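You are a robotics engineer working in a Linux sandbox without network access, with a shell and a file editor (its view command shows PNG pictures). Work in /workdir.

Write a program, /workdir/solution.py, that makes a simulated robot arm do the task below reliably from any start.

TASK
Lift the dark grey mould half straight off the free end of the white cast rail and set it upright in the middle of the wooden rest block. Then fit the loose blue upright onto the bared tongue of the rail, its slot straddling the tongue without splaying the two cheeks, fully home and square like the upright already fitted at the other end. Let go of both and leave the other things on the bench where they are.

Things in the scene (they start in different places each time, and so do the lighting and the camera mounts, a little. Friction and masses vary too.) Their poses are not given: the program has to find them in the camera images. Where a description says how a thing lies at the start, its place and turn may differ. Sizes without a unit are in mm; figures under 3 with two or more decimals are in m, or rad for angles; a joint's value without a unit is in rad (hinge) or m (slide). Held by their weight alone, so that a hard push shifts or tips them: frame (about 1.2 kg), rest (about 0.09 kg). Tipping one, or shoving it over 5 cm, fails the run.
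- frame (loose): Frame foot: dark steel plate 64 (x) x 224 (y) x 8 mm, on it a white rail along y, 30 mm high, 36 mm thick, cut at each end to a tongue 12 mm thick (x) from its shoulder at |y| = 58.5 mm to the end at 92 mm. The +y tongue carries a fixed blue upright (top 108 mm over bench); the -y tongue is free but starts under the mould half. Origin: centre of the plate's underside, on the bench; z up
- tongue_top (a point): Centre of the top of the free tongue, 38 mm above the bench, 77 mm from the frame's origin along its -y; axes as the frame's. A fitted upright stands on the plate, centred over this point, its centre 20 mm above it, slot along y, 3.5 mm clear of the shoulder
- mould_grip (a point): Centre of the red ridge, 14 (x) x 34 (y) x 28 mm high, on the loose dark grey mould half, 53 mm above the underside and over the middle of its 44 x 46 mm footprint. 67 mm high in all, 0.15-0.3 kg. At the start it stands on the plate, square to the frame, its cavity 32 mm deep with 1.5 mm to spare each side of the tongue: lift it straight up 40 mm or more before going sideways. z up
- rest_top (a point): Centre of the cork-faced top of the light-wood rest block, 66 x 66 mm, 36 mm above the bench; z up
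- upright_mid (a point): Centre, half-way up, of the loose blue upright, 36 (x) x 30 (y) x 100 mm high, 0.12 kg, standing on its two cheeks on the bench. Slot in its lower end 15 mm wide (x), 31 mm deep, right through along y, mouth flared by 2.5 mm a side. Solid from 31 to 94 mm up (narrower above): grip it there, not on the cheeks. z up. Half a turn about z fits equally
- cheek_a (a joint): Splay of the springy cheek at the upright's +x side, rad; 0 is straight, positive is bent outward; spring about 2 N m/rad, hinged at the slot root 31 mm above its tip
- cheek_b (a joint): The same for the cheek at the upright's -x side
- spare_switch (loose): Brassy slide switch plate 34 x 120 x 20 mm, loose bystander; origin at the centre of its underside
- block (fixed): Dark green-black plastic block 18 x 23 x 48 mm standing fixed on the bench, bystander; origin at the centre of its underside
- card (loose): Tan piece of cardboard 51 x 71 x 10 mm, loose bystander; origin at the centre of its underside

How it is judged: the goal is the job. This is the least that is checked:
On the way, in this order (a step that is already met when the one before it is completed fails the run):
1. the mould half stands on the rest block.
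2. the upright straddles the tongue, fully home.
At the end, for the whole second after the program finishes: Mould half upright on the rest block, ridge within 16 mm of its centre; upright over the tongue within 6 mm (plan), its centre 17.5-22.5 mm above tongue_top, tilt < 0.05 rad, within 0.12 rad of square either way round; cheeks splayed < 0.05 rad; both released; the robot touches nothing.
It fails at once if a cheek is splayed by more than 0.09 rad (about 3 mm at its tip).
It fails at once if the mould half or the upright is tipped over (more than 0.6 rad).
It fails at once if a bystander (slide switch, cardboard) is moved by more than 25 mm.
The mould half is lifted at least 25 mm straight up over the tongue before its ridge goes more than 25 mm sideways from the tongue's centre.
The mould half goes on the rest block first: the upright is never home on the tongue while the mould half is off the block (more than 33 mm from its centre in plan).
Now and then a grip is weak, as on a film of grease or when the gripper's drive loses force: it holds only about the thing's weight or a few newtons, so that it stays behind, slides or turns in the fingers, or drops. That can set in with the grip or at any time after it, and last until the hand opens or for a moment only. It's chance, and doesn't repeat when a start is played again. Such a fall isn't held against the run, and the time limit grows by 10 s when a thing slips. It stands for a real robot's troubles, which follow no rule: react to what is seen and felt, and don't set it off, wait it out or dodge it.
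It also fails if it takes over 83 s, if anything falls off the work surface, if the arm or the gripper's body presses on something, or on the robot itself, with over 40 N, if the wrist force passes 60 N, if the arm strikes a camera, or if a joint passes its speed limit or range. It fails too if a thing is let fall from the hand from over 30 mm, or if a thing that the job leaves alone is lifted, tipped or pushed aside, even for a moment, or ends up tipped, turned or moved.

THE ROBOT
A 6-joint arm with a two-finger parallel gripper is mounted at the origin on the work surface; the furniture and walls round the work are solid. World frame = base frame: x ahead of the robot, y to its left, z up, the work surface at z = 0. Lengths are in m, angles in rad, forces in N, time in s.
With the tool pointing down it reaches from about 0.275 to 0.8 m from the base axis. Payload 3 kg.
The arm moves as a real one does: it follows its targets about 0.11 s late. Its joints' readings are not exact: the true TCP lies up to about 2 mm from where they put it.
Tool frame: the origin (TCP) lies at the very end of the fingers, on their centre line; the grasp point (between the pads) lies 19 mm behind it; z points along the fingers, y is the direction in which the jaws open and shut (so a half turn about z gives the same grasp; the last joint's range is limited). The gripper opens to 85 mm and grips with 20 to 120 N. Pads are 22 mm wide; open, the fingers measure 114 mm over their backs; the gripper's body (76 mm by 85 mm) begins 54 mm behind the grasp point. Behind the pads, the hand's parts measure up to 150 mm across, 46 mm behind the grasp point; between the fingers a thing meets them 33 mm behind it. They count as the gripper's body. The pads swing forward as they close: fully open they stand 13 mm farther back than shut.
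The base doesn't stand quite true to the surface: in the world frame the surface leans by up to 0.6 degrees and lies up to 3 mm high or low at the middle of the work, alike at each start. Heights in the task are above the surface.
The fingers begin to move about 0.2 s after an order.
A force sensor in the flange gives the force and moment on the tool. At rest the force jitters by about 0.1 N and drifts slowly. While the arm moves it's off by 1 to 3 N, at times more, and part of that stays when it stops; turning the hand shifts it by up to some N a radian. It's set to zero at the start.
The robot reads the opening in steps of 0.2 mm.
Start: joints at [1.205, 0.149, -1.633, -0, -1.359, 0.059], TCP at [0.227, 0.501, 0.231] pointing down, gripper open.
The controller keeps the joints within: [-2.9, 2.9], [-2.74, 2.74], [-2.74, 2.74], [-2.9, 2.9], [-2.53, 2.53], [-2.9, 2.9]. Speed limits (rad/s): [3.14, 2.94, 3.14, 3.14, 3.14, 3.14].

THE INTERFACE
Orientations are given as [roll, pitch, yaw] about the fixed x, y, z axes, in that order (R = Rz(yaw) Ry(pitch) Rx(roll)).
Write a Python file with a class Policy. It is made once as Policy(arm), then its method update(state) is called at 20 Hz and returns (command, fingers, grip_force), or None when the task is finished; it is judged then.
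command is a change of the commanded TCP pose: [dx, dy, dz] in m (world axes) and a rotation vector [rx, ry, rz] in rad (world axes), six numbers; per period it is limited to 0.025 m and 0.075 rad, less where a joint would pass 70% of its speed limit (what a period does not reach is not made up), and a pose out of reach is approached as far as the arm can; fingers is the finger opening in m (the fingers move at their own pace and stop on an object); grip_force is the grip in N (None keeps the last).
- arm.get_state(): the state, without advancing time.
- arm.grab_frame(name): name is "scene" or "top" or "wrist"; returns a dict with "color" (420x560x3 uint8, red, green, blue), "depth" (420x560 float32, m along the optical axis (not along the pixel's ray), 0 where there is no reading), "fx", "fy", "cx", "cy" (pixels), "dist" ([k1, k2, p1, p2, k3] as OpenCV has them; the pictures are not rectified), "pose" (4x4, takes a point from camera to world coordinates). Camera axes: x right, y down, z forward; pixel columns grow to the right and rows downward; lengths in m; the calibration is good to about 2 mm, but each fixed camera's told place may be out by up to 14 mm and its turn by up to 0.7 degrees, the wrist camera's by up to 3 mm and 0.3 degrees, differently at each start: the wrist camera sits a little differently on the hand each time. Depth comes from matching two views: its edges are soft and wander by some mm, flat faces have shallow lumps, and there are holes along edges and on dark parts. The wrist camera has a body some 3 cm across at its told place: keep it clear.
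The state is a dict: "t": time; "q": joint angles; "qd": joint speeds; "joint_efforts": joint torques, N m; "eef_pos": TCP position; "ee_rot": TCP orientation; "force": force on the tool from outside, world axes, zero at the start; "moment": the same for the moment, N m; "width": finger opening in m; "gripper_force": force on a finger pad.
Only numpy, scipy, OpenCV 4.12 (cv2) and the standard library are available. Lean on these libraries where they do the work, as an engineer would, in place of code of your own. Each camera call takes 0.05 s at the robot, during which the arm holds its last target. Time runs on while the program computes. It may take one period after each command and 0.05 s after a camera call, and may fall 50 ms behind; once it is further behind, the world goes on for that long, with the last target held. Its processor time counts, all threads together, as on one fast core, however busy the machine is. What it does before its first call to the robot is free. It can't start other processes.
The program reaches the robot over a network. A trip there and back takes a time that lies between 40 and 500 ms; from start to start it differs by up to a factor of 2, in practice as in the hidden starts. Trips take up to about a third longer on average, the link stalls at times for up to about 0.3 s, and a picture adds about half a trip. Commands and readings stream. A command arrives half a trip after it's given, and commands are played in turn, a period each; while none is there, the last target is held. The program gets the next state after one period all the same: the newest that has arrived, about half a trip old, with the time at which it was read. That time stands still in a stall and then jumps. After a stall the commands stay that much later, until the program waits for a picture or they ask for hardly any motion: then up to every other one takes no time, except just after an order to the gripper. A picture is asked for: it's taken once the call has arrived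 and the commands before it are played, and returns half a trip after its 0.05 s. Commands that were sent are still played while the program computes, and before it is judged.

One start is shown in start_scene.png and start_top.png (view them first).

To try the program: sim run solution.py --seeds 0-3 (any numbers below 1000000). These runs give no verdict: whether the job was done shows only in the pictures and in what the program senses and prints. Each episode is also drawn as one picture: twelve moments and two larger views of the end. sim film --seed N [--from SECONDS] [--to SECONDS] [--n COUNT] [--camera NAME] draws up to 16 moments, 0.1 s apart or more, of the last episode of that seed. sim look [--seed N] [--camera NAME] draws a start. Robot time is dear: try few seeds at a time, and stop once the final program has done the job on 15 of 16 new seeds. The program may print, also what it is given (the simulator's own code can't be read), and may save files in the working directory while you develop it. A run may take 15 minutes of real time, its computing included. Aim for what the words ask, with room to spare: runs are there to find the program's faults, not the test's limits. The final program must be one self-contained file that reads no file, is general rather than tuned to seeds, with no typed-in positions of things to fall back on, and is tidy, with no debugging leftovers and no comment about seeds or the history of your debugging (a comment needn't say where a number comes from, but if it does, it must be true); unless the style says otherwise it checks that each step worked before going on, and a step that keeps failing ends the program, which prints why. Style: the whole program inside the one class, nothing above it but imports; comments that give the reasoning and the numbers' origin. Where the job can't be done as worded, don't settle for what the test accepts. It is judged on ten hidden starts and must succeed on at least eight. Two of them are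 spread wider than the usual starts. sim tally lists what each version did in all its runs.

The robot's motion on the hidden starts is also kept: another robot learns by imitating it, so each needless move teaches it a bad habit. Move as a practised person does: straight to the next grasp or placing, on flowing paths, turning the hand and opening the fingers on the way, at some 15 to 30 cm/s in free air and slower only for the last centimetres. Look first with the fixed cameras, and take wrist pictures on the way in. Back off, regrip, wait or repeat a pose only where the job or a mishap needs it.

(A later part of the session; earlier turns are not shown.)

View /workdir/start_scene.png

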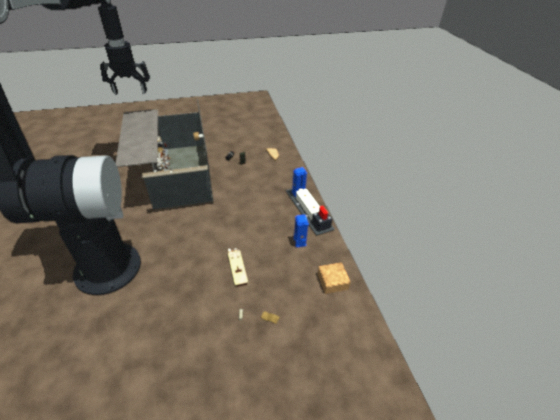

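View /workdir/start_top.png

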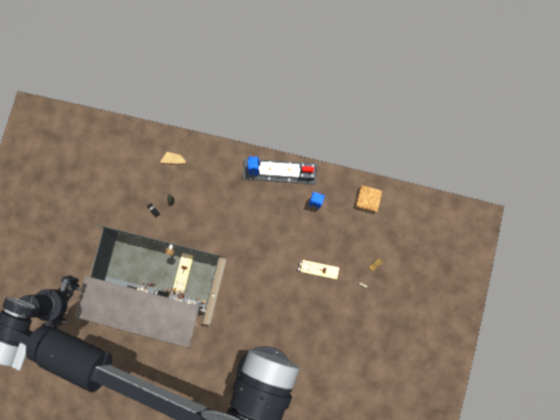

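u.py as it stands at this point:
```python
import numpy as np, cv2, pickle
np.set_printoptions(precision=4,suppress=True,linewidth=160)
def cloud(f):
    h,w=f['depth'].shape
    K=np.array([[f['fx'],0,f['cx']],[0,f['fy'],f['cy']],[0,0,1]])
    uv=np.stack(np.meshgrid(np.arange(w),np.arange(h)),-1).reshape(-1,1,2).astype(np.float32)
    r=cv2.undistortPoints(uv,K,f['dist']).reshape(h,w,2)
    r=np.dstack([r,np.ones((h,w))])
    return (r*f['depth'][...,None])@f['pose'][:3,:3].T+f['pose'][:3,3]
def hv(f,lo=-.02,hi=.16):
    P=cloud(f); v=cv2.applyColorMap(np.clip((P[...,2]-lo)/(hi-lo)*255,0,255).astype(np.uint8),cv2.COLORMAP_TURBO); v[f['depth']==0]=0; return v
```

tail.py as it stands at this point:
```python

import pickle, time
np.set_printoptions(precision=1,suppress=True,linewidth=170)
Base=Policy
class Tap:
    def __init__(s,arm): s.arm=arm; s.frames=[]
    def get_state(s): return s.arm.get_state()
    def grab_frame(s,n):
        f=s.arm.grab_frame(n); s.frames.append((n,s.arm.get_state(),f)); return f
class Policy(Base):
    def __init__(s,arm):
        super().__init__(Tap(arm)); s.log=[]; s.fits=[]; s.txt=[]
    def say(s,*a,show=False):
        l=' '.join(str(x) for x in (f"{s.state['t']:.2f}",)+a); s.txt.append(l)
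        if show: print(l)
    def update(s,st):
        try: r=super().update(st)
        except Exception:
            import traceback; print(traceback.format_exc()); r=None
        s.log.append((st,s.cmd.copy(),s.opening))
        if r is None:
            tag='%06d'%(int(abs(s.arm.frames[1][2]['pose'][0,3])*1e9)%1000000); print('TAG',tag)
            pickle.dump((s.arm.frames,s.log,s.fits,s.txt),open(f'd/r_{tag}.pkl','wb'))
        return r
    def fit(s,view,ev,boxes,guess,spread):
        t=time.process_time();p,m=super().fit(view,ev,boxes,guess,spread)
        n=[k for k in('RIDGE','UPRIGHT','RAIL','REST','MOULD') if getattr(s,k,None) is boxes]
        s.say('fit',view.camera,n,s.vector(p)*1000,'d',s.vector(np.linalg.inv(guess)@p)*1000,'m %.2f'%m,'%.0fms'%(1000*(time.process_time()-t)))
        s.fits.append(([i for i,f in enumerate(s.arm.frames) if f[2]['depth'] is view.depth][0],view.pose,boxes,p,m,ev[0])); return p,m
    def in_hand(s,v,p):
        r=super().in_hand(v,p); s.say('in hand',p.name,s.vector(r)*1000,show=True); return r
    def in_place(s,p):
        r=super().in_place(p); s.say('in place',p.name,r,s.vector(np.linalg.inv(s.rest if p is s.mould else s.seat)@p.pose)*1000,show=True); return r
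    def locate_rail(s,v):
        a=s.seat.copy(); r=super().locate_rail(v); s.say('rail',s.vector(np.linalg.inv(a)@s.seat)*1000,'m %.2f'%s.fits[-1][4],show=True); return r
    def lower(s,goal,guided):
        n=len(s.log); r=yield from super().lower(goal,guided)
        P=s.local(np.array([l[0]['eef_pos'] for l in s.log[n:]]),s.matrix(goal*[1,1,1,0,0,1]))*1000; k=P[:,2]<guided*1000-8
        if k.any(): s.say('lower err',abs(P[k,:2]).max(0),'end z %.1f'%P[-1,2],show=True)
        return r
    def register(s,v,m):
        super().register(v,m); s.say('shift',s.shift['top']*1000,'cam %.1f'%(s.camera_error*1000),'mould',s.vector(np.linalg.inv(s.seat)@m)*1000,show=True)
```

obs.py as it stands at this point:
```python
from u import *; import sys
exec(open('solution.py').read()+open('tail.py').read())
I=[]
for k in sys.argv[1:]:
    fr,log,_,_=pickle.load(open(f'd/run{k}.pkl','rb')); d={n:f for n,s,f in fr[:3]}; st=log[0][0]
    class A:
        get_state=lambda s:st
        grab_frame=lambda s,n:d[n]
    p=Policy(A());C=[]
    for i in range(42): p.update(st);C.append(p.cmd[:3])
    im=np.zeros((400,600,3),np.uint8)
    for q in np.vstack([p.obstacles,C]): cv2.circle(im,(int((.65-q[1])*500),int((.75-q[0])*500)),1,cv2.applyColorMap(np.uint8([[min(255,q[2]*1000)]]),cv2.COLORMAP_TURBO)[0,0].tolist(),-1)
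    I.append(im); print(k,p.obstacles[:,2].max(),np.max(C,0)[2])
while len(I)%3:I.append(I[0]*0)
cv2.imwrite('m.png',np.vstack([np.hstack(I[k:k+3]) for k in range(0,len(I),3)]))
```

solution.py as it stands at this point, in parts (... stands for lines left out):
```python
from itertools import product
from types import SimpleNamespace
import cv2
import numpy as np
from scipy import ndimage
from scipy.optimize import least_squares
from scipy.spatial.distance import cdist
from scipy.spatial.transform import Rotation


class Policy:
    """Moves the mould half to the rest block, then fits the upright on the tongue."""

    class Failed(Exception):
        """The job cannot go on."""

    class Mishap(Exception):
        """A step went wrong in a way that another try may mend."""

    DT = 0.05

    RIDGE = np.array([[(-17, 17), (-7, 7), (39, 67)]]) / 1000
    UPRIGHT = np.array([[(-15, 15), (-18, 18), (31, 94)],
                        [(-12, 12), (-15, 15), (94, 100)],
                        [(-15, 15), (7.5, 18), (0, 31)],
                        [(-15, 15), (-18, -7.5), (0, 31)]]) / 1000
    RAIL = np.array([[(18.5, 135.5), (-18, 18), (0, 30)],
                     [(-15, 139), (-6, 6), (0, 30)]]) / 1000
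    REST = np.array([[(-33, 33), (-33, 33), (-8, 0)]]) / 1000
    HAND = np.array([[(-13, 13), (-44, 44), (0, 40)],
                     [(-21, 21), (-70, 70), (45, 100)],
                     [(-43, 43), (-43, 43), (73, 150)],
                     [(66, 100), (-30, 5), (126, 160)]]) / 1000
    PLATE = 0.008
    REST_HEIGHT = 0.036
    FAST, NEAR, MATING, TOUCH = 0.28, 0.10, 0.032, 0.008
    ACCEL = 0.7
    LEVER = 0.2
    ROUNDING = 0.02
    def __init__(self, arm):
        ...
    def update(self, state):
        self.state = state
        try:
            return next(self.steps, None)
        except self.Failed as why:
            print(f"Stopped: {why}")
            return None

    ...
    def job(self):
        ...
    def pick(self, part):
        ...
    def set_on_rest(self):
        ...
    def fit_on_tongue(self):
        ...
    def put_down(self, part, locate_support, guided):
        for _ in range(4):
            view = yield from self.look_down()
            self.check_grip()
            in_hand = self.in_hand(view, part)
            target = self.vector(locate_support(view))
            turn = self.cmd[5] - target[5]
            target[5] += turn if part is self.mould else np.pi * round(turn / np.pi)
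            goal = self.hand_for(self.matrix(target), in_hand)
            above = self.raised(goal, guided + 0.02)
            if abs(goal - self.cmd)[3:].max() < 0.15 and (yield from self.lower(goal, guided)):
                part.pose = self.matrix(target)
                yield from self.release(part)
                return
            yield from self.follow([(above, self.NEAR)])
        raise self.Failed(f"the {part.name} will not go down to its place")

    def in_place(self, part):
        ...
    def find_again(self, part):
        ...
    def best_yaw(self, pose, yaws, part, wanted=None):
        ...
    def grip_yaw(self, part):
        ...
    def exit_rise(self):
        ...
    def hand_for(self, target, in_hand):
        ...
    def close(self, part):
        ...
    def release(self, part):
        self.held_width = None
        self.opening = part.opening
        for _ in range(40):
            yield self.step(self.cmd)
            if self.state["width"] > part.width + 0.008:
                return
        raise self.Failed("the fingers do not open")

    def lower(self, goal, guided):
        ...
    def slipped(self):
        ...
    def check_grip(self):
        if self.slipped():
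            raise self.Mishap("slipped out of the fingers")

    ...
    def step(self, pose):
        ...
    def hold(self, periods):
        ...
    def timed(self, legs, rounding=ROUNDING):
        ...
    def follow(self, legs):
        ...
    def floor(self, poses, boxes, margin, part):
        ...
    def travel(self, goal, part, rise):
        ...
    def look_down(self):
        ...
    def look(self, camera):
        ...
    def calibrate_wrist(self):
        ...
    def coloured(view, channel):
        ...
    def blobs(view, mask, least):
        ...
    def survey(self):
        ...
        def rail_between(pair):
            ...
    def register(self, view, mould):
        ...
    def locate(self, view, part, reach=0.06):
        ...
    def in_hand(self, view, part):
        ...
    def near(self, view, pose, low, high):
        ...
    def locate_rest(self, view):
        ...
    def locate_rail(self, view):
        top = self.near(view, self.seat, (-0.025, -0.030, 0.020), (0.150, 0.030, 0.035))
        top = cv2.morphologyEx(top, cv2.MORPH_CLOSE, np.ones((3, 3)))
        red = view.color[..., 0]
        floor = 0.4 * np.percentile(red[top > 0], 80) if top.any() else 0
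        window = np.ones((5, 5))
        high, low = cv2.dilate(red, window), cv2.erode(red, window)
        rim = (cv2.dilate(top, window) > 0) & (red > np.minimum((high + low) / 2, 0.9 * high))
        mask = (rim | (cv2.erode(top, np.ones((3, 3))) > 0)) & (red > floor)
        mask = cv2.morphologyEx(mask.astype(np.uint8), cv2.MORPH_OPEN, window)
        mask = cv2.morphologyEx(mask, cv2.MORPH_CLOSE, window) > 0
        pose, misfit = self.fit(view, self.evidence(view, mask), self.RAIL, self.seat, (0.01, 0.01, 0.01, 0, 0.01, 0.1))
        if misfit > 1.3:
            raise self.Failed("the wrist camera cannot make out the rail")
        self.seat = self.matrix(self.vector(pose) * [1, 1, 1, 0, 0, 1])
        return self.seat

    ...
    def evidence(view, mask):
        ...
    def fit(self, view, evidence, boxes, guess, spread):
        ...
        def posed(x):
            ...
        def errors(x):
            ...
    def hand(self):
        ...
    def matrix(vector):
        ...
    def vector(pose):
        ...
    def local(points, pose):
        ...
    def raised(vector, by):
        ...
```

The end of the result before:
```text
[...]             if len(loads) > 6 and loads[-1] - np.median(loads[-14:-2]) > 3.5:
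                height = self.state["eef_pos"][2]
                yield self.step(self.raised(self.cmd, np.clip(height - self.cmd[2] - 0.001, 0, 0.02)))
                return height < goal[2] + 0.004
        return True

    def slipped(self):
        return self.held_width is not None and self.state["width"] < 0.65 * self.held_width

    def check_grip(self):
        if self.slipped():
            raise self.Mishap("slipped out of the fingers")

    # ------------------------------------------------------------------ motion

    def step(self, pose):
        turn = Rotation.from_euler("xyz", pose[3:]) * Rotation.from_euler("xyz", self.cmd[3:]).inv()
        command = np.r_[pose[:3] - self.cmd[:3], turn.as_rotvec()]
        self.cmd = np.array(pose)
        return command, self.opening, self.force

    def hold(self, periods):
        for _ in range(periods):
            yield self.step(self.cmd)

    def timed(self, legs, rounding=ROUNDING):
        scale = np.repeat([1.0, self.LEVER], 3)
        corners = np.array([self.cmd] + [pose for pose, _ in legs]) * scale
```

```bash
cd /workdir; cp solution.py v1.py; cat > solution.py <<'E'
from itertools import product
from types import SimpleNamespace

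import cv2
import numpy as np
from scipy import ndimage
from scipy.optimize import least_squares
from scipy.spatial.distance import cdist
from scipy.spatial.transform import Rotation


class Policy:
    """Moves the mould half to the rest block, then fits the upright on the bared tongue.

    The fixed cameras find the things, to within some 25 mm. One wrist picture above each grasp
    or placing brings that under 1 mm, by fitting box models to colour outlines and depth. Before
    a placing, the held part and its support are measured in the same picture, so the errors of
    the camera mount and of the joint readings cancel, and a slide in the fingers is allowed for.

    Every thing has z up, y across the faces that are gripped, and x along its ridge, slot or rail
    (the task's y). The hand frame is the tool frame turned over: z up the arm, x towards the wrist
    camera. A pose is a 4x4 matrix or, for the hand's targets, [x, y, z, roll, pitch, yaw].
    The steps are generators that yield one command per period.
    """

    class Failed(Exception):
        """The job cannot go on."""

    class Mishap(Exception):
        """A step went wrong in a way that another try may mend."""

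    # Shapes are boxes, (x range, y range, z range) in mm, from the task's figures unless noted.
    # The mould half and the upright have their origin in the middle of the underside.
    RIDGE = np.array([[(-17, 17), (-7, 7), (39, 67)]]) / 1000
    MOULD = np.vstack([RIDGE, np.array([[(-23, 23), (-22, 22), (0, 39)]]) / 1000])
    UPRIGHT = np.array([[(-15, 15), (-18, 18), (31, 94)],
                        [(-12, 12), (-15, 15), (94, 100)],  # narrower top, judged from pictures
                        [(-15, 15), (7.5, 18), (0, 31)],
                        [(-15, 15), (-18, -7.5), (0, 31)]]) / 1000
    # The frame's origin is the seat: the point of the plate on which the upright is to stand.
    RAIL = np.array([[(18.5, 135.5), (-18, 18), (0, 30)],
                     [(-15, 139), (-6, 6), (0, 30)]]) / 1000
    FRAME = np.vstack([RAIL, np.array([[(-35, 189), (-32, 32), (-8, 0)],
                                       [(139, 169), (-18, 18), (0, 100)]]) / 1000])
    REST = np.array([[(-33, 33), (-33, 33), (-8, 0)]]) / 1000  # the block's top layer
    # Fingers, knuckles, body, camera, wrist. The first two are measured in wrist depth pictures
    # at 60 mm opening, the camera is at its told place, and the wrist's girth is an estimate.
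    HAND = np.array([[(-12, 12), (-44, 44), (0, 45)],
                     [(-21, 21), (-70, 70), (45, 100)],
                     [(-38, 38), (-43, 43), (73, 150)],
                     [(66, 100), (-30, 5), (126, 160)],
                     [(-50, 50), (-50, 50), (150, 320)]]) / 1000
    PLATE_HEIGHT, TONGUE_HEIGHT, REST_HEIGHT = 0.008, 0.030, 0.036
    SPAN = 0.154  # from the seat to the fitted upright

    # The arm, fitted to logged joint angles and TCP poses: shoulder height, upper arm, forearm,
    # wrist centre to TCP, and the forearm's sideways offset.
    LINKS = 0.2815, 0.3768, 0.5045, 0.3168, 0.0324

    DT = 0.05
    # Speeds in free air, next to a part, down the tongue and on touching down. A touch is felt
    # some 0.25 s late and the arm pushes with about 6 N/mm, so TOUCH keeps it near 15 N.
    FAST, NEAR, MATING, TOUCH = 0.28, 0.10, 0.032, 0.008
    ACCEL = 0.7
    LEVER = 0.2  # a turn of 1 rad counts as this much path: FAST is 1.4 of the 1.5 rad/s allowed
    HEADROOM = 0.025  # kept under the hand in free air
    GRIP = 25.0  # eight times the heaviest part's weight
    CELL = 0.004  # of the height map, which reaches 1 m each way from the base

    def __init__(self, arm):
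        self.arm = arm
        self.state = None
        self.cmd = None  # the hand pose commanded so far
        self.opening = 0.085
        self.held_width = None  # what the fingers should read while they hold something
        self.rays = {}
        self.hand_in_camera = None
        self.camera_error = 0.0
        self.registered = False  # whether a wrist picture has corrected the survey yet
        self.seat = self.rest = self.obstacles = self.bare = None
        self.hand_shell, self.frame_shell = self.shell(self.HAND), self.shell(self.FRAME)
        # grip_z: height of the finger tips on the part, 6 mm clear of the mould's body, and above
        # the upright's centre of mass so that it hangs straight. slide: how far the part can slide
        # down and still be held. bulk_z, bulk: where it is gripped after a fall, and its x and y
        # sizes there. guided: the last stretch of a placing, which is taken slowly.
        self.mould = SimpleNamespace(
            name="mould half", colour="red", boxes=self.RIDGE, shell=self.shell(self.MOULD),
            height=0.067, width=0.014, grip_z=0.045, slide=0.022, bulk_z=0.018, bulk=(0.046, 0.044),
            guided=0.010, locate_support=self.locate_rest, pose=None)
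        self.upright = SimpleNamespace(
            name="upright", colour="blue", boxes=self.UPRIGHT, shell=self.shell(self.UPRIGHT),
            height=0.100, width=0.036, grip_z=0.064, slide=0.034, bulk_z=0.056, bulk=(0.030, 0.036),
            guided=0.038, locate_support=self.locate_rail, pose=None)
        self.steps = self.job()

    def update(self, state):
        self.state = state
        try:
            return next(self.steps, None)
        except self.Failed as why:
            print(f"Stopped: {why}")
            return None

    # ------------------------------------------------------------------ the job

    def job(self):
        self.cmd = self.vector(self.hand())
        self.calibrate_wrist()
        self.survey()
        yield from self.move(self.mould, self.set_on_rest)
        yield from self.move(self.upright, self.fit_on_tongue)
        print("Done: the mould half is on the rest block and the upright is home.")

    def move(self, part, put):
        """Picks a part and puts it in its place, going after it again if something goes wrong."""
        for _ in range(5):
            try:
                if not self.standing(part.pose):
                    yield from self.stand_up(part)
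                yield from self.pick(part)
                yield from put(part)
                return
            except self.Mishap as what:
                print(f"At {self.state['t']:.1f} s the {part.name} {what}.")
            yield from self.find_again(part)
            if self.in_place(part):
                return
        raise self.Failed(f"the {part.name} is not in its place after five tries")

    def pick(self, part):
        self.opening = part.width + 0.026
        grip = self.raised(self.vector(part.pose) * [1, 1, 1, 0, 0, 1], part.grip_z)
        grip[5] = self.best_yaw(grip, grip[5] + np.pi * np.arange(-2, 3), self.cmd[5], part)
        hover = self.raised(grip, part.height - part.grip_z + 0.04)
        if not self.registered:
            # From a little short of the mould, the first picture takes in both ends of the rail.
            hover[:3] += self.seat[:3, :3] @ [0.022, 0, 0.015]
        if np.linalg.norm((hover - self.cmd) * np.repeat([1, self.LEVER], 3)) > 0.02:
            yield from self.travel(hover)
        view = yield from self.look_down()
        seen = self.locate(view, part)
        if seen is None or not self.standing(seen):
            raise self.Mishap("is not standing where it was expected")
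        if not self.registered:
            self.register(view, seen)
        part.pose = seen
        along, across, up = self.local(seen[:3, 3], self.seat)
        if part is self.mould and abs(along) < 0.02 and abs(across) < 0.003 and up < 0.01:
            # Closing on the rail's centre line leaves the cavity its 1.5 mm on either side.
            seen = self.seat @ self.matrix([along, 0, up, 0, 0, 0])
        grip = self.vector(seen @ self.matrix([0, 0, part.grip_z, 0, 0, 0])) * [1, 1, 1, 0, 0, 1]
        grip[5] = np.unwrap([hover[5], grip[5]], period=np.pi)[1]
        if abs(grip[5] - hover[5]) > 0.6 or not self.reachable([grip], twist=2.87):
            raise self.Mishap("is turned otherwise than it seemed from afar")
        entry = self.raised(grip, part.height - part.grip_z + 0.012)
        yield from self.follow([(entry, self.FAST), (grip, self.NEAR)])
        yield from self.close(part.width)

    def set_on_rest(self, part):
        # The mould fits on the block at any turn, so the hand turns only for want of room.
        down = np.r_[self.rest[:3, 3] + [0, 0, part.grip_z], 0, 0, self.cmd[5]]
        down[5] = self.best_yaw(down, down[5] + np.linspace(-2, 2, 17), down[5], part)
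        # The path rounds off 20 mm before a corner, which leaves 40 mm of the lift straight.
        yield from self.travel(self.raised(down, part.slide + 0.005), part, lift=0.060)
        yield from self.put_down(part)
        self.confirm(self.look("wrist"), part, "is not standing in the middle of the rest block")

    def fit_on_tongue(self, part):
        # With the camera over the rail, the upright hides none of the rail's long edges.
        down = self.raised(self.vector(self.seat), part.grip_z)
        down[5] = self.best_yaw(down, down[5] + np.pi * np.arange(-2, 3), down[5], part)
        hover = self.raised(down, self.TONGUE_HEIGHT + part.slide + 0.003)
        yield from self.travel(hover, part, lift=0.048)
        yield from self.put_down(part)
        yield from self.follow([(self.raised(self.cmd, 0.07), self.FAST)])
        view = yield from self.look_down()
        self.locate_rail(view)
        self.confirm(view, part, "is not home and square on the tongue")

    def put_down(self, part):
        """Lines the held part up with its support, lowers it, and lets go once it is down."""
        for _ in range(4):
            view = yield from self.look_down()
            self.check_grip()
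            in_hand = self.in_hand(view, part)
            target = self.vector(part.locate_support(view))
            turn = self.cmd[5] - target[5]
            target[5] += turn if part is self.mould else np.pi * round(turn / np.pi)
            goal = self.target(self.matrix(target) @ np.linalg.inv(in_hand))
            # A part that has turned in the fingers may turn again as the hand makes up for it,
            # so a large correction is looked at once more, as is a part that stops short.
            if abs(goal - self.cmd)[3:].max() < 0.15 and (yield from self.lower(goal, part.guided)):
                part.pose = self.matrix(target)
                yield from self.release()
                return
            yield from self.follow([(self.raised(goal, part.guided + 0.025), self.NEAR)])
        raise self.Failed(f"the {part.name} will not go down to its place")

    def confirm(self, view, part, complaint):
        seen = self.locate(view, part)
        if seen is not None:
            part.pose = seen
        if seen is None or not self.in_place(part):
            raise self.Mishap(complaint)

    def in_place(self, part):
        """Tighter than the task's limits, to leave room for the error of the measurement."""
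        support = self.rest if part is self.mould else self.seat
        x, y, z, roll, pitch, yaw = self.vector(np.linalg.inv(support) @ part.pose)
        off, tilt = np.hypot(x, y), np.hypot(roll, pitch)
        if part is self.mould:
            return off < 0.008 and abs(z) < 0.004 and tilt < 0.1
        return off < 0.004 and abs(z) < 0.002 and tilt < 0.04 and abs(np.sin(yaw)) < 0.08

    # ------------------------------------------------------------------ after a mishap

    def find_again(self, part):
        """Opens the hand and finds the part, moving only if the wrist camera can't make it out."""
        self.held_width = None
        self.opening = max(part.width, self.state["width"]) + 0.026
        yield from self.hold(12)  # for the fingers to clear the view and a fallen part to settle
        for _ in range(4):
            view = yield from self.look_down()
            seen = self.locate(view, part, reach=0.6)
            if seen is not None:
                if not self.registered:
                    self.register(view, seen)
                part.pose = seen
                if self.in_place(part):
                    # It fell into place, but may have shifted its support in doing so.
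                    yield from self.travel(np.r_[seen[:3, 3] + [0, 0, part.height + 0.04], 0, 0, self.cmd[5]])
                    part.locate_support((yield from self.look_down()))
                return
            blob = (self.sight(view, part, 0.6) or self.sight(self.look("scene"), part, 0.6)
                    or self.sight(self.look("top"), part, 0.6))
            # Go over what was glimpsed. If no camera sees the part, the hand hides it: go back
            # towards where it came from, higher up for a wider view.
            spot = np.r_[blob.xy, 0.16] if blob else np.r_[(self.cmd[:2] + part.pose[:2, 3]) / 2, 0.26]
            above = np.r_[spot, 0, 0, self.cmd[5]]
            above[5] = self.best_yaw(above, above[5] + np.linspace(-2, 2, 9), above[5], part)
            yield from self.travel(above)
        raise self.Failed(f"the {part.name} cannot be found")

    def stand_up(self, part):
        """Grips a fallen part with the hand aslant, swings it upright and sets it on bare bench."""
        hold, width, place = self.plan_standing_up(part)
        self.opening = width + 0.026
        yield from self.travel(self.raised(self.target(part.pose @ hold), 0.06))
        view = yield from self.look_down()
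        seen = self.locate(view, part)
        if seen is not None:
            if seen[:3, 2] @ part.pose[:3, 2] < 0.95:
                raise self.Mishap("lies otherwise than it seemed")
            part.pose[:3, 3] += ((seen - part.pose) @ [0, 0, part.bulk_z, 1])[:3]
        grip, down = self.target(part.pose @ hold), self.target(place @ hold)
        yield from self.follow([(self.raised(grip, 0.015), self.NEAR), (grip, self.MATING)])
        yield from self.close(width)
        load = self.local(part.shell, hold)
        yield from self.travel(self.raised(down, self.HEADROOM), part, lift=0.060, load=load)
        yield from self.lower(down, 0.012)
        part.pose = place
        yield from self.release()

    def plan_standing_up(self, part):
        """Returns the hand's pose on the part, the width it grips there, and the part's new pose.

        The quarter turn is shared between grasp and placing, so the hand clears the bench at both.
        """
        tight, roomy = self.height_map(0.004, part), self.height_map(0.02, part)
        spots = self.bare[(roomy[self.cells(self.bare)] < 0.01) & (np.hypot(*self.bare[:, :2].T) > 0.38)]
        spots = spots[np.argsort(np.linalg.norm(spots - part.pose[:3, 3], axis=1))[:60:10]]
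        holds = []
        for quarter, slant in product(range(4), np.radians([0, 35, -35, 45, -45, 55, -55])):
            hold = self.matrix([0, 0, part.bulk_z, 0, slant, quarter * np.pi / 2])
            grip = self.target(part.pose @ hold)
            if (abs(grip[3]) < 0.5 and abs(grip[4]) < 1.1 and self.floor([grip], self.hand_shell, tight) < grip[2]
                    and self.reachable(np.linspace(self.cmd, grip, 6))):
                effort = max(abs(slant), np.hypot(*grip[3:5])) + 0.1 * abs(grip[5] - self.cmd[5])
                holds.append((effort, hold, grip, part.bulk[1 - quarter % 2]))
        for _, hold, grip, width in sorted(holds, key=lambda h: h[0]):
            for spot, turn in product(spots, (0, 0.6, -0.6, 1.2, -1.2, 1.8, -1.8)):
                place = self.matrix([*spot, 0, 0, grip[5] - self.vector(hold)[5] + turn])
                down = self.target(place @ hold)
                if self.floor([down], self.hand_shell, roomy) < down[2] and self.reachable(np.linspace(grip, down, 6)):
                    return hold, width, place
        raise self.Failed(f"the {part.name} has fallen where the hand cannot stand it up")

    # ------------------------------------------------------------------ handling

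    def close(self, width):
        # When the arm reverses, its elbow sticks longer than its wrist and the fingers swing up to
        # 4 mm towards the base: enough for the mould to drag the frame. Asking for the first 4.5 mm
        # of the lift while the fingers close takes up that friction and about halves the swing.
        self.opening = 0.0
        lead = self.raised(self.cmd, 0.0045)
        yield from self.hold(3)
        readings = []
        for _ in range(40):
            yield self.step(lead)
            readings.append(self.state["width"])
            if readings[-1] < width + 0.004 and np.ptp(readings[-3:]) < 0.0005:
                break
        if abs(readings[-1] - width) > 0.004:
            raise self.Mishap(f"was missed: the fingers closed to {readings[-1] * 1000:.0f} mm")
        self.held_width = width

    def release(self):
        width, self.held_width = self.held_width, None
        self.opening = width + 0.026
        for _ in range(40):
            yield self.step(self.cmd)
            if self.state["width"] > width + 0.008:
                return
        raise self.Failed("the fingers do not open")

    def lower(self, goal, guided):
        """Goes down until the part is felt to touch. False if that comes over 4 mm too soon."""
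        legs = [(guided + 0.008, self.NEAR), (guided, self.NEAR), (0.001, self.MATING), (-0.005, self.TOUCH)]
        loads = []
        for pose in self.timed([(self.raised(goal, z), speed) for z, speed in legs], rounding=0.008):
            yield self.step(pose)
            self.check_grip()
            # The sensor's offset wanders by up to 3 N, so a touch is a rise over the recent past.
            loads.append(self.state["force"][2])
            if len(loads) > 6 and loads[-1] - np.median(loads[-14:-2]) > 3.5:
                height = self.state["eef_pos"][2]
                overshoot = np.clip(height - 0.001 - self.cmd[2], 0, 0.02)
                yield self.step(self.raised(self.cmd, overshoot))
                return height < goal[2] + 0.004
        return True  # in a weak grip the part gives way unfelt; the next picture decides

    def slipped(self):
        return self.held_width is not None and self.state["width"] < 0.65 * self.held_width

    def check_grip(self):
        if self.slipped():
            raise self.Mishap("slipped out of the fingers")

    # ------------------------------------------------------------------ room to move

    def height_map(self, margin, without=None):
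        """The height of all that is on the bench, grown sideways by the margin."""
        solids = [(self.frame_shell, self.seat)]
        solids += [(p.shell, p.pose) for p in (self.mould, self.upright) if p is not without]
        points = np.vstack([self.obstacles] + [shell @ pose[:3, :3].T + pose[:3, 3] for shell, pose in solids])
        heights = np.full((round(2 / self.CELL),) * 2, self.seat[2, 3] - self.PLATE_HEIGHT, np.float32)
        np.maximum.at(heights, self.cells(points), np.float32(points[:, 2]))
        size = 2 * round(margin / self.CELL) + 1
        return cv2.dilate(heights, cv2.getStructuringElement(cv2.MORPH_ELLIPSE, (size, size)))

    def cells(self, points):
        index = ((np.clip(points[..., :2], -0.99, 0.99) + 1) / self.CELL).astype(int)
        return index[..., 0], index[..., 1]

    def floor(self, poses, shell, heights):
        """For each hand pose, the TCP height at which a shell fixed to the hand would touch."""
        poses = np.array(poses)
        offsets = shell @ Rotation.from_euler("xyz", poses[:, 3:]).inv().as_matrix()
        return (heights[self.cells(poses[:, None, :3] + offsets)] - offsets[..., 2]).max(1)

    def wrist_angles(self, poses):
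        """Joint 4, the bend of joint 5, and joint 6 at each hand pose, and the arm's stretch."""
        shoulder, upper, fore, tool, offset = self.LINKS
        poses = np.array(poses)
        hands = Rotation.from_euler("xyz", poses[:, 3:])
        x, y, z = (poses[:, :3] + hands.apply([0, 0, tool]) - [0, 0, shoulder]).T
        out = np.hypot(x, y)
        far = np.hypot(out, z)
        base = np.arctan2(y, x) + np.arctan2(offset, out)
        corner = np.arccos(np.clip((far ** 2 + fore ** 2 - upper ** 2) / (2 * far * fore), -1, 1))
        forearms = Rotation.from_euler("ZY", np.c_[base, np.arctan2(out, z) + corner])
        angles = (forearms.inv() * hands * Rotation.from_rotvec([0, np.pi, 0])).as_euler("ZYZ")
        # With the hand pointing down, joint 6 is the base angle less the yaw: that settles its turn.
        angles[:, 2] = np.unwrap([base - poses[:, 5], angles[:, 2]], axis=0)[1]
        return angles, far / (upper + fore)

    def reachable(self, poses, twist=2.7):
        """Inside the joints' ranges, and clear of a straight wrist or elbow, where they race."""
        angles, stretch = self.wrist_angles(poses)
        return (abs(angles) < [2.3, 2.4, twist]).all() and angles[:, 1].min() > 0.35 and stretch.max() < 0.97

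    def best_yaw(self, pose, yaws, wanted, part):
        """The reachable yaw that gives the hand and its camera most room, then the nearest."""
        poses = np.array([p for p in (np.r_[pose[:5], yaw] for yaw in yaws) if self.reachable([p])])
        if not len(poses):
            raise self.Failed(f"the {part.name} or its place is out of reach")
        cramped = sum(self.floor(poses, self.hand_shell, self.height_map(margin, part)) > pose[2]
                      for margin in (0.004, 0.016))
        return poses[np.argmin(abs(poses[:, 5] - wanted) + 4 * cramped), 5]

    # ------------------------------------------------------------------ motion

    def travel(self, goal, carried=None, lift=0.0, load=None):
        """Goes to the goal in one arch, after a straight lift if a part is carried."""
        start = self.raised(self.cmd, lift)
        legs, bows, shells = [], [0], [(self.hand_shell, self.HEADROOM)]
        if carried:
            # A gentle first 4 mm lets the elbow break free (see close). Bowing round a tall thing
            # is often shorter than going over it.
            legs = [(self.raised(self.cmd, 0.004), 0.02), (start, self.NEAR)]
            bows += [0.12, -0.12, 0.24, -0.24]
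            if load is None:
                shells.append((carried.shell - [0, 0, carried.grip_z], carried.slide))
            else:
                shells.append((load, self.HEADROOM))
        heights = self.height_map(0.02 if self.registered else 0.035, carried)
        span = goal[:2] - start[:2]
        u = np.linspace(0, 1, 31)
        routes = []
        for bow in bows:
            path = start + u[:, None] * (goal - start)
            path[:, :2] += np.outer(4 * bow * u * (1 - u), [-span[1], span[0]])
            z = np.max([path[:, 2]] + [self.floor(path, shell, heights) + gap for shell, gap in shells], axis=0)
            # The upper convex hull of the heights needed goes up once and down once.
            hull = cv2.convexHull(np.float32(np.c_[np.r_[u, 0, 1], np.r_[z, -1, -1]]), returnPoints=False)
            arch = np.sort(hull[hull < len(u)])
            path[:, 2] = np.interp(u, u[arch], z[arch])
            routes.append(np.vstack([start, path, goal]))
        route = min(routes, key=lambda r: np.linalg.norm(np.diff(r[:, :3], axis=0), axis=1).sum() + r[:, 2].max())
        yield from self.follow(legs + [(pose, self.FAST) for pose in route])

    def follow(self, legs):
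        for pose in self.timed(legs):
            stride = pose - self.cmd
            yield self.step(pose)
            if self.slipped():
                for share in (0.75, 0.5, 0.25):  # brake smoothly
                    yield self.step(self.cmd + share * stride)
                raise self.Mishap("slipped out of the fingers")

    def timed(self, legs, rounding=0.02):
        """One pose per period along legs of (end pose, speed), from rest to rest, corners rounded."""
        scale = np.repeat([1.0, self.LEVER], 3)
        corners = np.array([self.cmd] + [pose for pose, _ in legs]) * scale
        ends = np.r_[0, np.cumsum(np.linalg.norm(np.diff(corners, axis=0), axis=1) + 1e-7)]
        s = np.linspace(0, ends[-1], int(ends[-1] / 0.0005) + 5)
        path = np.column_stack([np.interp(s, ends, c) for c in corners.T])
        # A running mean rounds the corners; mirroring the path through its ends keeps those fixed.
        half = min(int(rounding / s[1]), len(s) - 1)
        path = np.pad(path, ((half, half), (0, 0)), "reflect", reflect_type="odd")
        path = ndimage.uniform_filter1d(path, 2 * half + 1, axis=0)[half:-half]
        chords = np.diff(path, axis=0)
        ds = np.linalg.norm(chords, axis=1) + 1e-9
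        bend = np.linalg.norm(np.diff(chords / ds[:, None], axis=0), axis=1) / ds[1:]
        limit = np.array([speed for _, speed in legs])[np.searchsorted(ends, s[1:-1]) - 1]
        # The controller drops motion beyond 2.2 rad/s at a wrist joint, so stay under that.
        twists = abs(np.diff(self.wrist_angles(path / scale)[0], axis=0)).max(1)
        limit = np.minimum(limit, np.maximum(1.8 * ds / (twists + 1e-9), 0.01)[1:])
        # Squared speed may change by 2 ACCEL a metre: one pass for speeding up, one for braking.
        v2 = np.r_[0, np.minimum(limit ** 2, 2 * self.ACCEL / (bend + 1e-6)), 0]
        ramp = 2 * self.ACCEL * np.r_[0, np.cumsum(ds)]
        v2 = np.minimum(np.minimum.accumulate(v2 - ramp) + ramp,
                        np.minimum.accumulate((v2 + ramp)[::-1])[::-1] - ramp)
        v = np.sqrt(np.maximum(v2, 1e-12))
        t = np.r_[0, np.cumsum(2 * ds / (v[1:] + v[:-1]))]
        ticks = np.linspace(0, t[-1], int(np.ceil(t[-1] / self.DT)) + 1)[1:]
        return np.column_stack([np.interp(ticks, t, c) for c in path.T]) / scale

    def hold(self, periods):
        for _ in range(periods):
            yield self.step(self.cmd)

    def step(self, pose):
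        turn = Rotation.from_euler("xyz", pose[3:]) * Rotation.from_euler("xyz", self.cmd[3:]).inv()
        command = np.r_[pose[:3] - self.cmd[:3], turn.as_rotvec()]
        self.cmd = np.array(pose)
        return command, min(self.opening, 0.085), self.GRIP

    # ------------------------------------------------------------------ pictures

    def look_down(self):
        yield from self.hold(2)  # the arm is 0.11 s behind its target
        return self.look("wrist")

    def look(self, camera):
        """A picture, with each pixel's world point and height over the bench."""
        frame = self.arm.grab_frame(camera)
        depth = frame["depth"]
        if camera not in self.rays:
            lens = np.array([[frame["fx"], 0, frame["cx"]], [0, frame["fy"], frame["cy"]], [0, 0, 1]])
            xy = cv2.initInverseRectificationMap(lens, np.asarray(frame["dist"], float), None, np.eye(3),
                                                 depth.shape[::-1], cv2.CV_32FC1)
            self.rays[camera] = np.dstack([*xy, np.ones_like(depth)])
        view = SimpleNamespace(camera=camera, color=frame["color"].astype(np.float32), depth=depth,
                               rays=self.rays[camera], focal=frame["fx"], pose=np.array(frame["pose"]))
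        if camera == "wrist":
            # The first picture is taken at rest. After that the camera's pose tells where the hand
            # was at the very moment of a picture, which the delayed state cannot.
            if self.hand_in_camera is None:
                self.hand_in_camera = np.linalg.inv(view.pose) @ self.hand()
            view.hand = view.pose @ self.hand_in_camera
            view.pose[:3, 3] -= self.camera_error * view.hand[:3, 1]
        view.points = cv2.transform(view.rays * depth[..., None], view.pose[:3])
        sample = view.points[::8, ::8].reshape(-1, 3)
        design, plane = np.c_[sample[:, :2], np.ones(len(sample))], np.zeros(3)
        for band in (0.035, 0.012, 0.006, 0.004):  # from the cameras' mounting error to their noise
            on = abs(design @ plane - sample[:, 2]) < band
            plane = np.linalg.lstsq(design[on], sample[on, 2], rcond=None)[0]
        view.bench = plane
        view.height = cv2.transform(view.points, np.array([[-plane[0], -plane[1], 1, -plane[2]]]))
        return view

    def calibrate_wrist(self):
        """Finds the wrist camera's error along the jaws: the pads lie evenly about the TCP."""
        view = self.look("wrist")
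        x, y, z = self.local(view.points[(view.depth > 0) & (view.depth < 0.17)], view.hand).T
        pads = (abs(x) < 0.005) & (z > 0.020) & (z < 0.045) & (abs(abs(y) - self.state["width"] / 2) < 0.006)
        left, right = y[pads & (y > 0)], y[pads & (y < 0)]
        if min(len(left), len(right)) > 20:
            self.camera_error = (np.median(left) + np.median(right)) / 2

    @staticmethod
    def coloured(view, colour):
        """Ratios between the channels hold in light and shadow alike."""
        red, green, blue = cv2.split(view.color)
        if colour == "red":
            return red > 1.9 * np.maximum(green, blue) + 8
        return (blue > 1.45 * red + 8) & (blue > 1.15 * green)

    @staticmethod
    def blobs(view, mask, least):
        """The patches of at least so many pixels, each with the height and the middle of its top."""
        _, labels, stats, _ = cv2.connectedComponentsWithStats(mask.astype(np.uint8))
        found = []
        for label in np.flatnonzero(stats[1:, cv2.CC_STAT_AREA] >= least) + 1:
            patch = labels == label
            solid = np.nonzero(patch & (view.depth > 0))
            if len(solid[0]) > least / 2:
                points, heights = view.points[solid], view.height[solid]
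                top = np.percentile(heights, 90)
                found.append(SimpleNamespace(mask=patch, points=points, top=top,
                                             xy=points[heights > top - 0.015, :2].mean(0)))
        return found

    # ------------------------------------------------------------------ the fixed cameras

    def survey(self):
        top, scene = self.look("top"), self.look("scene")
        height = cv2.medianBlur(top.height, 3)
        ridges = [b for b in self.blobs(top, self.coloured(top, "red"), 15) if 0.05 < b.top < 0.09]
        blues = [b for b in self.blobs(top, self.coloured(top, "blue"), 50) if 0.07 < b.top < 0.13]
        # The rail and the rest block stand equally high; only the cork is warm in colour.
        level = abs(height - self.REST_HEIGHT) < 0.010
        warm = top.color[..., 0] > 1.35 * top.color[..., 2]
        white = top.points[level & ~warm][:, :2]
        squares = [cv2.minAreaRect(b.points[:, :2].copy()) for b in self.blobs(top, level & warm, 200)]
        if not (ridges and squares and len(white)) or len(blues) < 2:
            raise self.Failed("the top camera does not show the ridge, rail, rest block and both uprights")

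        def off_rail(pair):
            """Small for a ridge and an upright with the white rail, and its length, between them."""
            a, b = pair[0].xy, pair[1].xy
            line = a + np.linspace(0.25, 0.8, 8)[:, None] * (b - a)
            return cdist(line, white).min(1).mean() + 0.3 * abs(np.linalg.norm(b - a) - self.SPAN)

        ridge, fitted = min(product(ridges, blues), key=off_rail)
        loose = max((b for b in blues if b is not fitted), key=lambda b: len(b.points))
        along = (fitted.xy - ridge.xy) / np.linalg.norm(fitted.xy - ridge.xy)
        yaw = np.arctan2(along[1], along[0])
        centre, _, angle = min(squares, key=lambda r: abs(np.array(r[1]) - np.ptp(self.REST[0, 0])).sum())
        self.mould.pose = self.matrix([*ridge.xy, self.PLATE_HEIGHT, 0, 0, yaw])
        self.seat = self.matrix([*(fitted.xy - self.SPAN * along), self.PLATE_HEIGHT, 0, 0, yaw])
        self.rest = self.matrix([*centre, self.REST_HEIGHT, 0, 0, np.radians(angle)])
        self.upright.pose = self.matrix([*loose.xy, 0, 0, 0, self.upright_yaw(top, scene, loose)])
        self.map_bench(top, height, [ridge.xy, loose.xy])

    def upright_yaw(self, top, scene, loose):
        """From above, the 36 and 30 mm sides differ by two pixels, so both cameras get a vote."""
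        aside = [b for b in self.blobs(scene, self.coloured(scene, "blue"), 100)
                 if np.linalg.norm(b.xy - loose.xy) < 0.045]
        yaw = np.radians(cv2.minAreaRect(loose.points[:, :2].copy())[2])
        votes = []
        for turn in (yaw, yaw + np.pi / 2):
            fits = [self.fit(view, self.evidence(view, blob.mask), self.UPRIGHT,
                             self.matrix([*blob.xy, view.bench @ [*blob.xy, 1], 0, 0, turn]),
                             (0.01, 0.01, 0.003, 0, 0, 0.5))
                    for view, blob in zip((top, scene), [loose] + aside)]
            # Doubling the angles makes yaws half a turn apart agree.
            doubled = sum(np.exp(2j * self.vector(pose)[5]) / misfit ** 2 for pose, misfit in fits)
            votes.append((sum(min(misfit, 1) for _, misfit in fits), np.angle(doubled) / 2))
        return min(votes)[1]

    def map_bench(self, top, height, movable):
        """Notes what stands on the bench apart from the two parts, and where it is bare."""
        smooth = cv2.medianBlur(top.height, 5)
        points = np.dstack([top.points[..., :2], height])
        low = points[(smooth > 0.007) & (height < 0.125) & (top.depth > 0)]
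        things = [low[cdist(low[:, :2], movable).min(1) > 0.038]]
        # Whatever is taller than the parts and lower than the hand is furniture. Depth misses a
        # sheet wall seen edge-on, such as the bin's, which overtops the rest of it by some 25 mm.
        # So furniture counts as its whole outline, that much higher than it is seen.
        high = cv2.morphologyEx(cv2.inRange(height, 0.125, self.cmd[2] - 0.015), cv2.MORPH_OPEN, np.ones((2, 2)))
        high[top.depth == 0] = 0
        for group in self.blobs(top, cv2.dilate(high, np.ones((13, 13))), 1500):
            own = points[group.mask & (high > 0)]
            if len(own) > 800:  # more than the stray readings along the arm's edges
                hull = cv2.convexHull(own[:, :2].copy())[:, 0]
                roof = np.percentile(own[:, 2], 90) + 0.025
                for a, b in zip(hull, np.roll(hull, 1, 0)):
                    things.append(np.linspace([*a, roof], [*b, roof], int(np.linalg.norm(b - a) / self.CELL) + 2))
        self.obstacles = np.vstack(things)
        # At 3 mm a pixel, this keeps 60 mm from every thing and from the bench's edge.
        bare = cv2.distanceTransform(np.uint8(abs(smooth) < 0.007), cv2.DIST_L2, 3) > 20
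        self.bare = points[::6, ::6][(bare & (top.depth > 0))[::6, ::6]] * [1.0, 1.0, 0.0]

    def register(self, view, mould):
        """The top camera's error is much the same everywhere: the mould's corrects all the rest."""
        shift = mould[:3, 3] - self.mould.pose[:3, 3]
        for points in (self.obstacles, self.bare, self.seat[:3, 3], self.rest[:3, 3], self.upright.pose[:3, 3]):
            points += shift
        self.registered = True
        self.locate_rail(view)

    # ------------------------------------------------------------------ the wrist camera

    def sight(self, view, part, reach):
        """The largest patch of the part's colour within reach of it, the fitted upright aside."""
        close_up = view.camera == "wrist"
        mask = self.coloured(view, part.colour)
        if part is self.upright:
            slack = 0.024 if close_up else 0.045
            fitted = self.within(view, self.seat, (self.SPAN - slack, -slack, -0.02), (self.SPAN + slack, slack, 0.13))
            mask &= cv2.dilate(fitted, np.ones((5, 5))) == 0
        middle = (part.pose @ [0, 0, part.grip_z, 1])[:2]
        blobs = [b for b in self.blobs(view, mask, 150 if close_up else 25) if np.linalg.norm(b.xy - middle) < reach]
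        return max(blobs, key=lambda b: len(b.points), default=None)

    def locate(self, view, part, reach=0.06):
        """The part's pose, standing or fallen, or None. True fits score about 0.4 to 0.7."""
        blob = self.sight(view, part, reach)
        if blob is None:
            return None
        evidence = self.evidence(view, blob.mask)

        def tried(guess, tilt):
            pose, misfit = self.fit(view, evidence, part.boxes, guess, (0.01, 0.01, 0.01, tilt, tilt, 0.5))
            lowest = (part.shell @ pose[2, :3]).min() + pose[2, 3] - view.bench @ [*blob.xy, 1]
            return pose, misfit if lowest > -0.006 else np.inf

        base = np.percentile(blob.points[:, 2], 90) - part.height
        for turn in (0, np.pi / 2, np.pi / 4, -np.pi / 4) if blob.top > part.height - 0.01 else ():
            guess = self.matrix([*blob.xy, base, 0, 0, self.vector(part.pose)[5] + turn])
            pose, misfit = tried(guess, 0.05 if part is self.upright else 0)
            if misfit < 0.9 and self.standing(pose):
                return pose
        fits = [tried(guess, 0.5) for guess in self.fallen_guesses(view, part, blob)]
        pose, misfit = min(fits, key=lambda f: f[1], default=(None, np.inf))
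        return pose if misfit < 0.8 else None

    def fallen_guesses(self, view, part, blob):
        """Poses from which to fit a fallen part: its axis as the points suggest, either face up."""
        middle = blob.points.mean(0)
        if part is self.upright:
            longest = np.linalg.eigh(np.cov(blob.points.T))[1][:, 2]
            axes = [longest, -longest]
        else:
            # The ridge alone looks the same from either end; it points away from the dark body.
            dark = view.points[(view.color.max(2) < 120) & (view.height > 0.012) & ~blob.mask]
            body = dark[np.linalg.norm(dark - middle, axis=1) < 0.05]
            if len(body) < 50:
                return
            away = (middle - np.median(body, axis=0))[:2]
            axes = [np.r_[away / np.linalg.norm(away), rise] for rise in (0, 1.5)]
        for axis, spin in product(axes, (0, np.pi / 2)):
            guess = np.eye(4)
            lean = np.arctan2(np.hypot(*axis[:2]), axis[2])
            guess[:3, :3] = Rotation.from_euler("ZYZ", [np.arctan2(axis[1], axis[0]), lean, spin]).as_matrix()
            # The points seen are on the upper faces, so the centre lies somewhat below their mean.
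            centre_z = (part.boxes[:, 2].min() + part.height) / 2
            guess[:3, 3] = middle - [0, 0, part.width / 3] - centre_z * guess[:3, 2]
            yield guess

    def in_hand(self, view, part):
        """The held part's pose in the hand frame. The pads leave it free in x, z and pitch."""
        blobs = [b for b in self.blobs(view, self.coloured(view, part.colour), 300)
                 if np.linalg.norm(b.xy - view.hand[:2, 3]) < 0.04]
        if not blobs:
            raise self.Mishap("is not between the fingers")
        blob = max(blobs, key=lambda b: len(b.points))
        evidence = self.evidence(view, blob.mask)
        top = np.percentile(self.local(blob.points, view.hand)[:, 2], 95)
        play = 0.01 if part is self.upright else 0  # the ridge is too small to show such angles
        fits = []
        for pitch in (0, 0.4, -0.4):
            guess = view.hand @ self.matrix([0, 0, top, 0, pitch, 0]) @ self.matrix([0, 0, -part.height, 0, 0, 0])
            fits.append(self.fit(view, evidence, part.boxes, guess, (0.02, 0.002, 0.02, play, 0.3, play)))
            if fits[-1][1] < 1.1:
                break
        return np.linalg.inv(view.hand) @ min(fits, key=lambda f: f[1])[0]

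    def locate_rest(self, view):
        """Cork and bench are too alike in colour, so the block's top is cut out by its height."""
        red, _, blue = cv2.split(view.color)
        mask = self.within(view, self.rest, (-0.055, -0.055, -0.012), (0.055, 0.055, 0.007))
        mask[red < np.minimum(1.2 * blue, 200)] = 0  # the grey mould
        mask = cv2.morphologyEx(mask, cv2.MORPH_CLOSE, np.ones((3, 3)))
        mask = cv2.morphologyEx(mask, cv2.MORPH_OPEN, np.ones((5, 5)))
        pose, misfit = self.fit(view, self.evidence(view, mask), self.REST, self.rest, (0.01, 0.01, 0.01, 0, 0, 0.2))
        if misfit < 1.5:  # otherwise the corrected survey stands, which is good to a few mm
            self.rest = pose
        return self.rest

    def locate_rail(self, view):
        """Depth gives the rail's top whatever shadows cross it; local contrast gives its sharp rim."""
        top = self.within(view, self.seat, (-0.025, -0.034, 0.020), (0.150, 0.034, 0.035))
        top = cv2.morphologyEx(top, cv2.MORPH_CLOSE, np.ones((3, 3)))
        if not top.any():
            raise self.Failed("the rail is not where it was")
        red = view.color[..., 0]  # the channel in which plate, mould and uprights are all dark
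        window = np.ones((5, 5))
        high, low = cv2.dilate(red, window), cv2.erode(red, window)
        rim = (cv2.dilate(top, window) > 0) & (red > np.minimum((high + low) / 2, 0.9 * high))
        mask = (rim | (cv2.erode(top, np.ones((3, 3))) > 0)) & (red > 0.4 * np.percentile(red[top > 0], 80))
        mask = cv2.morphologyEx(np.uint8(mask), cv2.MORPH_OPEN, window)
        mask = cv2.morphologyEx(mask, cv2.MORPH_CLOSE, window)
        pose, misfit = self.fit(view, self.evidence(view, mask), self.RAIL, self.seat, (0.01, 0.01, 0.01, 0, 0.01, 0.1))
        if misfit > 1.3:
            raise self.Failed("the wrist camera cannot make out the rail")
        self.seat = self.matrix(self.vector(pose) * [1, 1, 1, 0, 0, 1])
        return self.seat

    @staticmethod
    def within(view, pose, low, high):
        """The pixels whose points lie in a box given in the pose's axes."""
        return cv2.inRange(cv2.transform(view.points, np.linalg.inv(pose)[:3]), low, high)

    @staticmethod
    def evidence(view, mask):
        """Up to 200 points each of a mask's outline (undistorted pixels) and its surface (world)."""
        solid = np.uint8(mask > 0)
        outline = [np.zeros((0, 2))]
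        for contour in cv2.findContours(solid, cv2.RETR_EXTERNAL, cv2.CHAIN_APPROX_NONE)[0]:
            uv = contour[:, 0]
            out = (np.roll(uv, -2, 0) - np.roll(uv, 2, 0))[:, ::-1] * [-1, 1]
            out = out / np.maximum(np.linalg.norm(out, axis=1, keepdims=True), 1)
            # Where the picture ends, or something nearer hides the thing, the edge is not its own.
            framed = ((uv > 3) & (uv < np.array(mask.shape[::-1]) - 4)).all(1)
            uv, out = uv[framed], out[framed]
            beyond, inside = (view.depth[tuple(np.rint(uv + k * out).astype(int).T[::-1])] for k in (3, -3))
            edge = view.rays[uv[:, 1], uv[:, 0], :2] * view.focal + 0.5 * out
            outline.append(edge[(beyond > inside - 0.003) | (view.camera != "wrist")])
        outline = np.vstack(outline)
        surface = view.points[(cv2.erode(solid, np.ones((5, 5))) > 0) & (view.depth > 0)]
        return outline[::len(outline) // 200 + 1], surface[::len(surface) // 200 + 1]

    def fit(self, view, evidence, boxes, guess, spread):
        """Fits boxes to the evidence. Returns their pose and the mean miss in units of the noise.

        spread is how far the guess may be out in each of its six coordinates; 0 holds one fixed.
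        """
        outline, surface = evidence
        if min(len(outline), len(surface)) < 10:
            return guess, np.inf
        spread = np.array(spread)
        free = spread > 0
        corners = np.array([list(product(*box)) for box in boxes])
        centres, halves = boxes.mean(2, keepdims=True), np.diff(boxes) / 2
        to_camera = np.linalg.inv(view.pose)
        noise = 0.001 if view.camera == "wrist" else 0.004  # of depth; an outline's is a pixel

        def posed(x):
            change = np.zeros(6)
            change[free] = x * spread[free]
            return guess @ self.matrix(change)

        def errors(x):
            pose = posed(x)
            seen = to_camera @ pose
            xyz = corners @ seen[:3, :3].T + seen[:3, 3]
            off_outline = np.inf
            for pixels in view.focal * xyz[..., :2] / xyz[..., 2:]:
                hull = pixels[cv2.convexHull(np.float32(pixels), returnPoints=False)[:, 0]]
                normals = (np.roll(hull, -1, 0) - hull)[:, ::-1] * [1, -1]
                normals /= np.hypot(*normals.T)[:, None]
                off_hull = (normals @ outline.T - (normals * hull).sum(1)[:, None]).max(0)
                off_outline = np.minimum(off_outline, off_hull)
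            off_surface = (abs(self.local(surface, pose).T - centres) - halves).max(1).min(0)
            return np.concatenate([off_outline, off_surface / noise, x])

        # The first loss pulls in from afar; the second all but ignores stray points.
        x = np.zeros(free.sum())
        for loss, scale in (("soft_l1", 2.0), ("cauchy", 1.0)):
            result = least_squares(errors, x, loss=loss, f_scale=scale, ftol=1e-3, max_nfev=15)
            x = result.x
        misses = np.minimum(abs(result.fun), 3)
        return posed(x), (misses[:len(outline)].mean() + misses[len(outline):-len(x)].mean()) / 2

    # ------------------------------------------------------------------ poses and shapes

    def hand(self):
        return self.matrix(np.r_[self.state["eef_pos"], self.state["ee_rot"]]) @ np.diag([1.0, -1, -1, 1])

    def target(self, pose):
        """A hand pose as a vector, its yaw within half a turn of its bearing as joint 6 needs."""
        vector = self.vector(pose)
        vector[5] = np.unwrap([np.arctan2(vector[1], vector[0]), vector[5]])[1]
        return vector

    @staticmethod
    def matrix(vector):
        pose = np.eye(4)
        pose[:3, :3] = Rotation.from_euler("xyz", vector[3:]).as_matrix()
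        pose[:3, 3] = vector[:3]
        return pose

    @staticmethod
    def vector(pose):
        return np.r_[pose[:3, 3], Rotation.from_matrix(pose[:3, :3]).as_euler("xyz")]

    @staticmethod
    def local(points, pose):
        return (points - pose[:3, 3]) @ pose[:3, :3]

    @staticmethod
    def raised(vector, by):
        return vector + np.array([0, 0, by, 0, 0, 0])

    @staticmethod
    def standing(pose):
        return pose[2, 2] > np.cos(0.12)

    @staticmethod
    def shell(boxes):
        """Points on the boxes' faces, at most 12 mm apart: no wider than the least grown obstacle."""
        points = []
        for box in boxes:
            grid = np.array(list(product(*(np.linspace(a, b, int((b - a) / 0.012) + 2) for a, b in box))))
            points.append(grid[np.isclose(grid[..., None], box).any((1, 2))])
        return np.vstack(points)
E
python3 - <<'E'
s=open('tail.py').read()
s=s.replace("super().register(v,m); s.say('shift',s.shift['top']*1000,","sh=m[:3,3]-s.mould.pose[:3,3]; super().register(v,m); s.say('shift',sh*1000,")
s+='''    def plan_standing_up(s,p):
        s.say('fallen',p.pose[:3,3]*1000,p.pose[:3,2]*100,show=True); h,w,pl=super().plan_standing_up(p); s.say('plan',s.target(p.pose@h)*1000,s.target(pl@h)*1000,w,show=True); return h,w,pl
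'''
open('tail.py','w').write(s)
E
cat > mc.py <<'E'
from u import *; import sys
exec(open('solution.py').read()); import time
rng=np.random.default_rng(0)
for k in (0,3,40,50):
    fr,log,_,_=pickle.load(open(f'd/run{k}.pkl','rb')); d={n:f for n,s,f in fr[:3]}; st=log[0][0]
    class A:
        grab_frame=lambda s,n:d[n]
    p=Policy(A());t=time.process_time();p.update(st);print('start',time.process_time()-t,len(p.hand_shell),len(p.obstacles),len(p.bare))
    for l in log[::150]:
        p.state=l[0];print(p.wrist_angles([p.target(p.hand())]),l[0]['q'][3:])
    for part,goal in((p.mould,p.rest),(p.upright,p.seat)):
        a=part.pose.copy();ok=n=0;t=time.process_time()
        while n<40:
            u=rng.uniform();c=a[:3,3]*u+goal[:3,3]*(1-u)+rng.normal(0,.03,3);sp=rng.integers(2);c[2]=part.bulk[sp]/2
            T=np.eye(4);T[:3,:3]=Rotation.from_euler('ZYZ',[rng.uniform(-3.14,3.14),np.pi/2,sp*np.pi/2]).as_matrix();T[:3,3]=c-T[:3,2]*part.height/2
            if p.height_map(.004,part)[p.cells(part.shell@T[:3,:3].T+T[:3,3])].max()>.006: continue
            n+=1;part.pose=T;p.cmd=np.r_[c[:2],.13,0,0,1.3]
            try:p.plan_standing_up(part);ok+=1
            except p.Failed:pass
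        print(part.name,ok,n,(time.process_time()-t)/n);part.pose=goal
E
python3 mc.py
```

```text
start 0.3419879829999999 1480 10801 886
(array([[0.0001, 1.3593, 0.0589]]), array([0.6933])) [ 0.0001 -1.3595  0.0589]
(array([[ 0.0166,  1.1258, -1.8086]]), array([0.7244])) [ 0.0166 -1.1272 -1.8086]
(array([[ 0.0144,  1.1065, -1.2948]]), array([0.6605])) [ 0.0144 -1.1078 -1.2949]
mould half 32 40 0.015197656075000005
upright 17 40 0.015329892225000008
start 0.40376234199999983 1480 11011 891
(array([[0.0001, 1.3593, 0.0589]]), array([0.6933])) [ 0.0001 -1.3595  0.0589]
(array([[ 0.0082,  1.0628, -1.8619]]), array([0.6252])) [ 0.0082 -1.0635 -1.8618]
(array([[ 0.0061,  1.0966, -1.5753]]), array([0.691])) [ 0.0061 -1.0969 -1.5753]
mould half 32 40 0.018181009450000007
upright 29 40 0.01887943162500001
start 0.39658836200000014 1480 10326 684
(array([[0.0001, 1.3593, 0.0589]]), array([0.6933])) [ 0.0001 -1.3595  0.0589]
(array([[ 0.0135,  1.1765, -1.83  ]]), array([0.7823])) [ 0.0135 -1.1774 -1.83  ]
(array([[-0.0012,  1.1766, -0.3215]]), array([0.5676])) [-0.0012 -1.1769 -0.3214]
mould half 34 40 0.015380951499999984
upright 16 40 0.014200522450000008
start 0.274791617 1480 10525 741
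(array([[0.0001, 1.3593, 0.0589]]), array([0.6933])) [ 0.0001 -1.3595  0.0589]
(array([[ 0.0016,  1.1696, -1.6693]]), array([0.728])) [ 0.0016 -1.1695 -1.6693]
(array([[ 0.0014,  1.1252, -1.3986]]), array([0.7134])) [ 0.0014 -1.1251 -1.3985]
mould half 29 40 0.020939859274999993
upright 37 40 0.013092378149999995
<string>:275: UserWarning: Gimbal lock detected. Setting third angle to zero since it is not possible to uniquely determine all angles.
```

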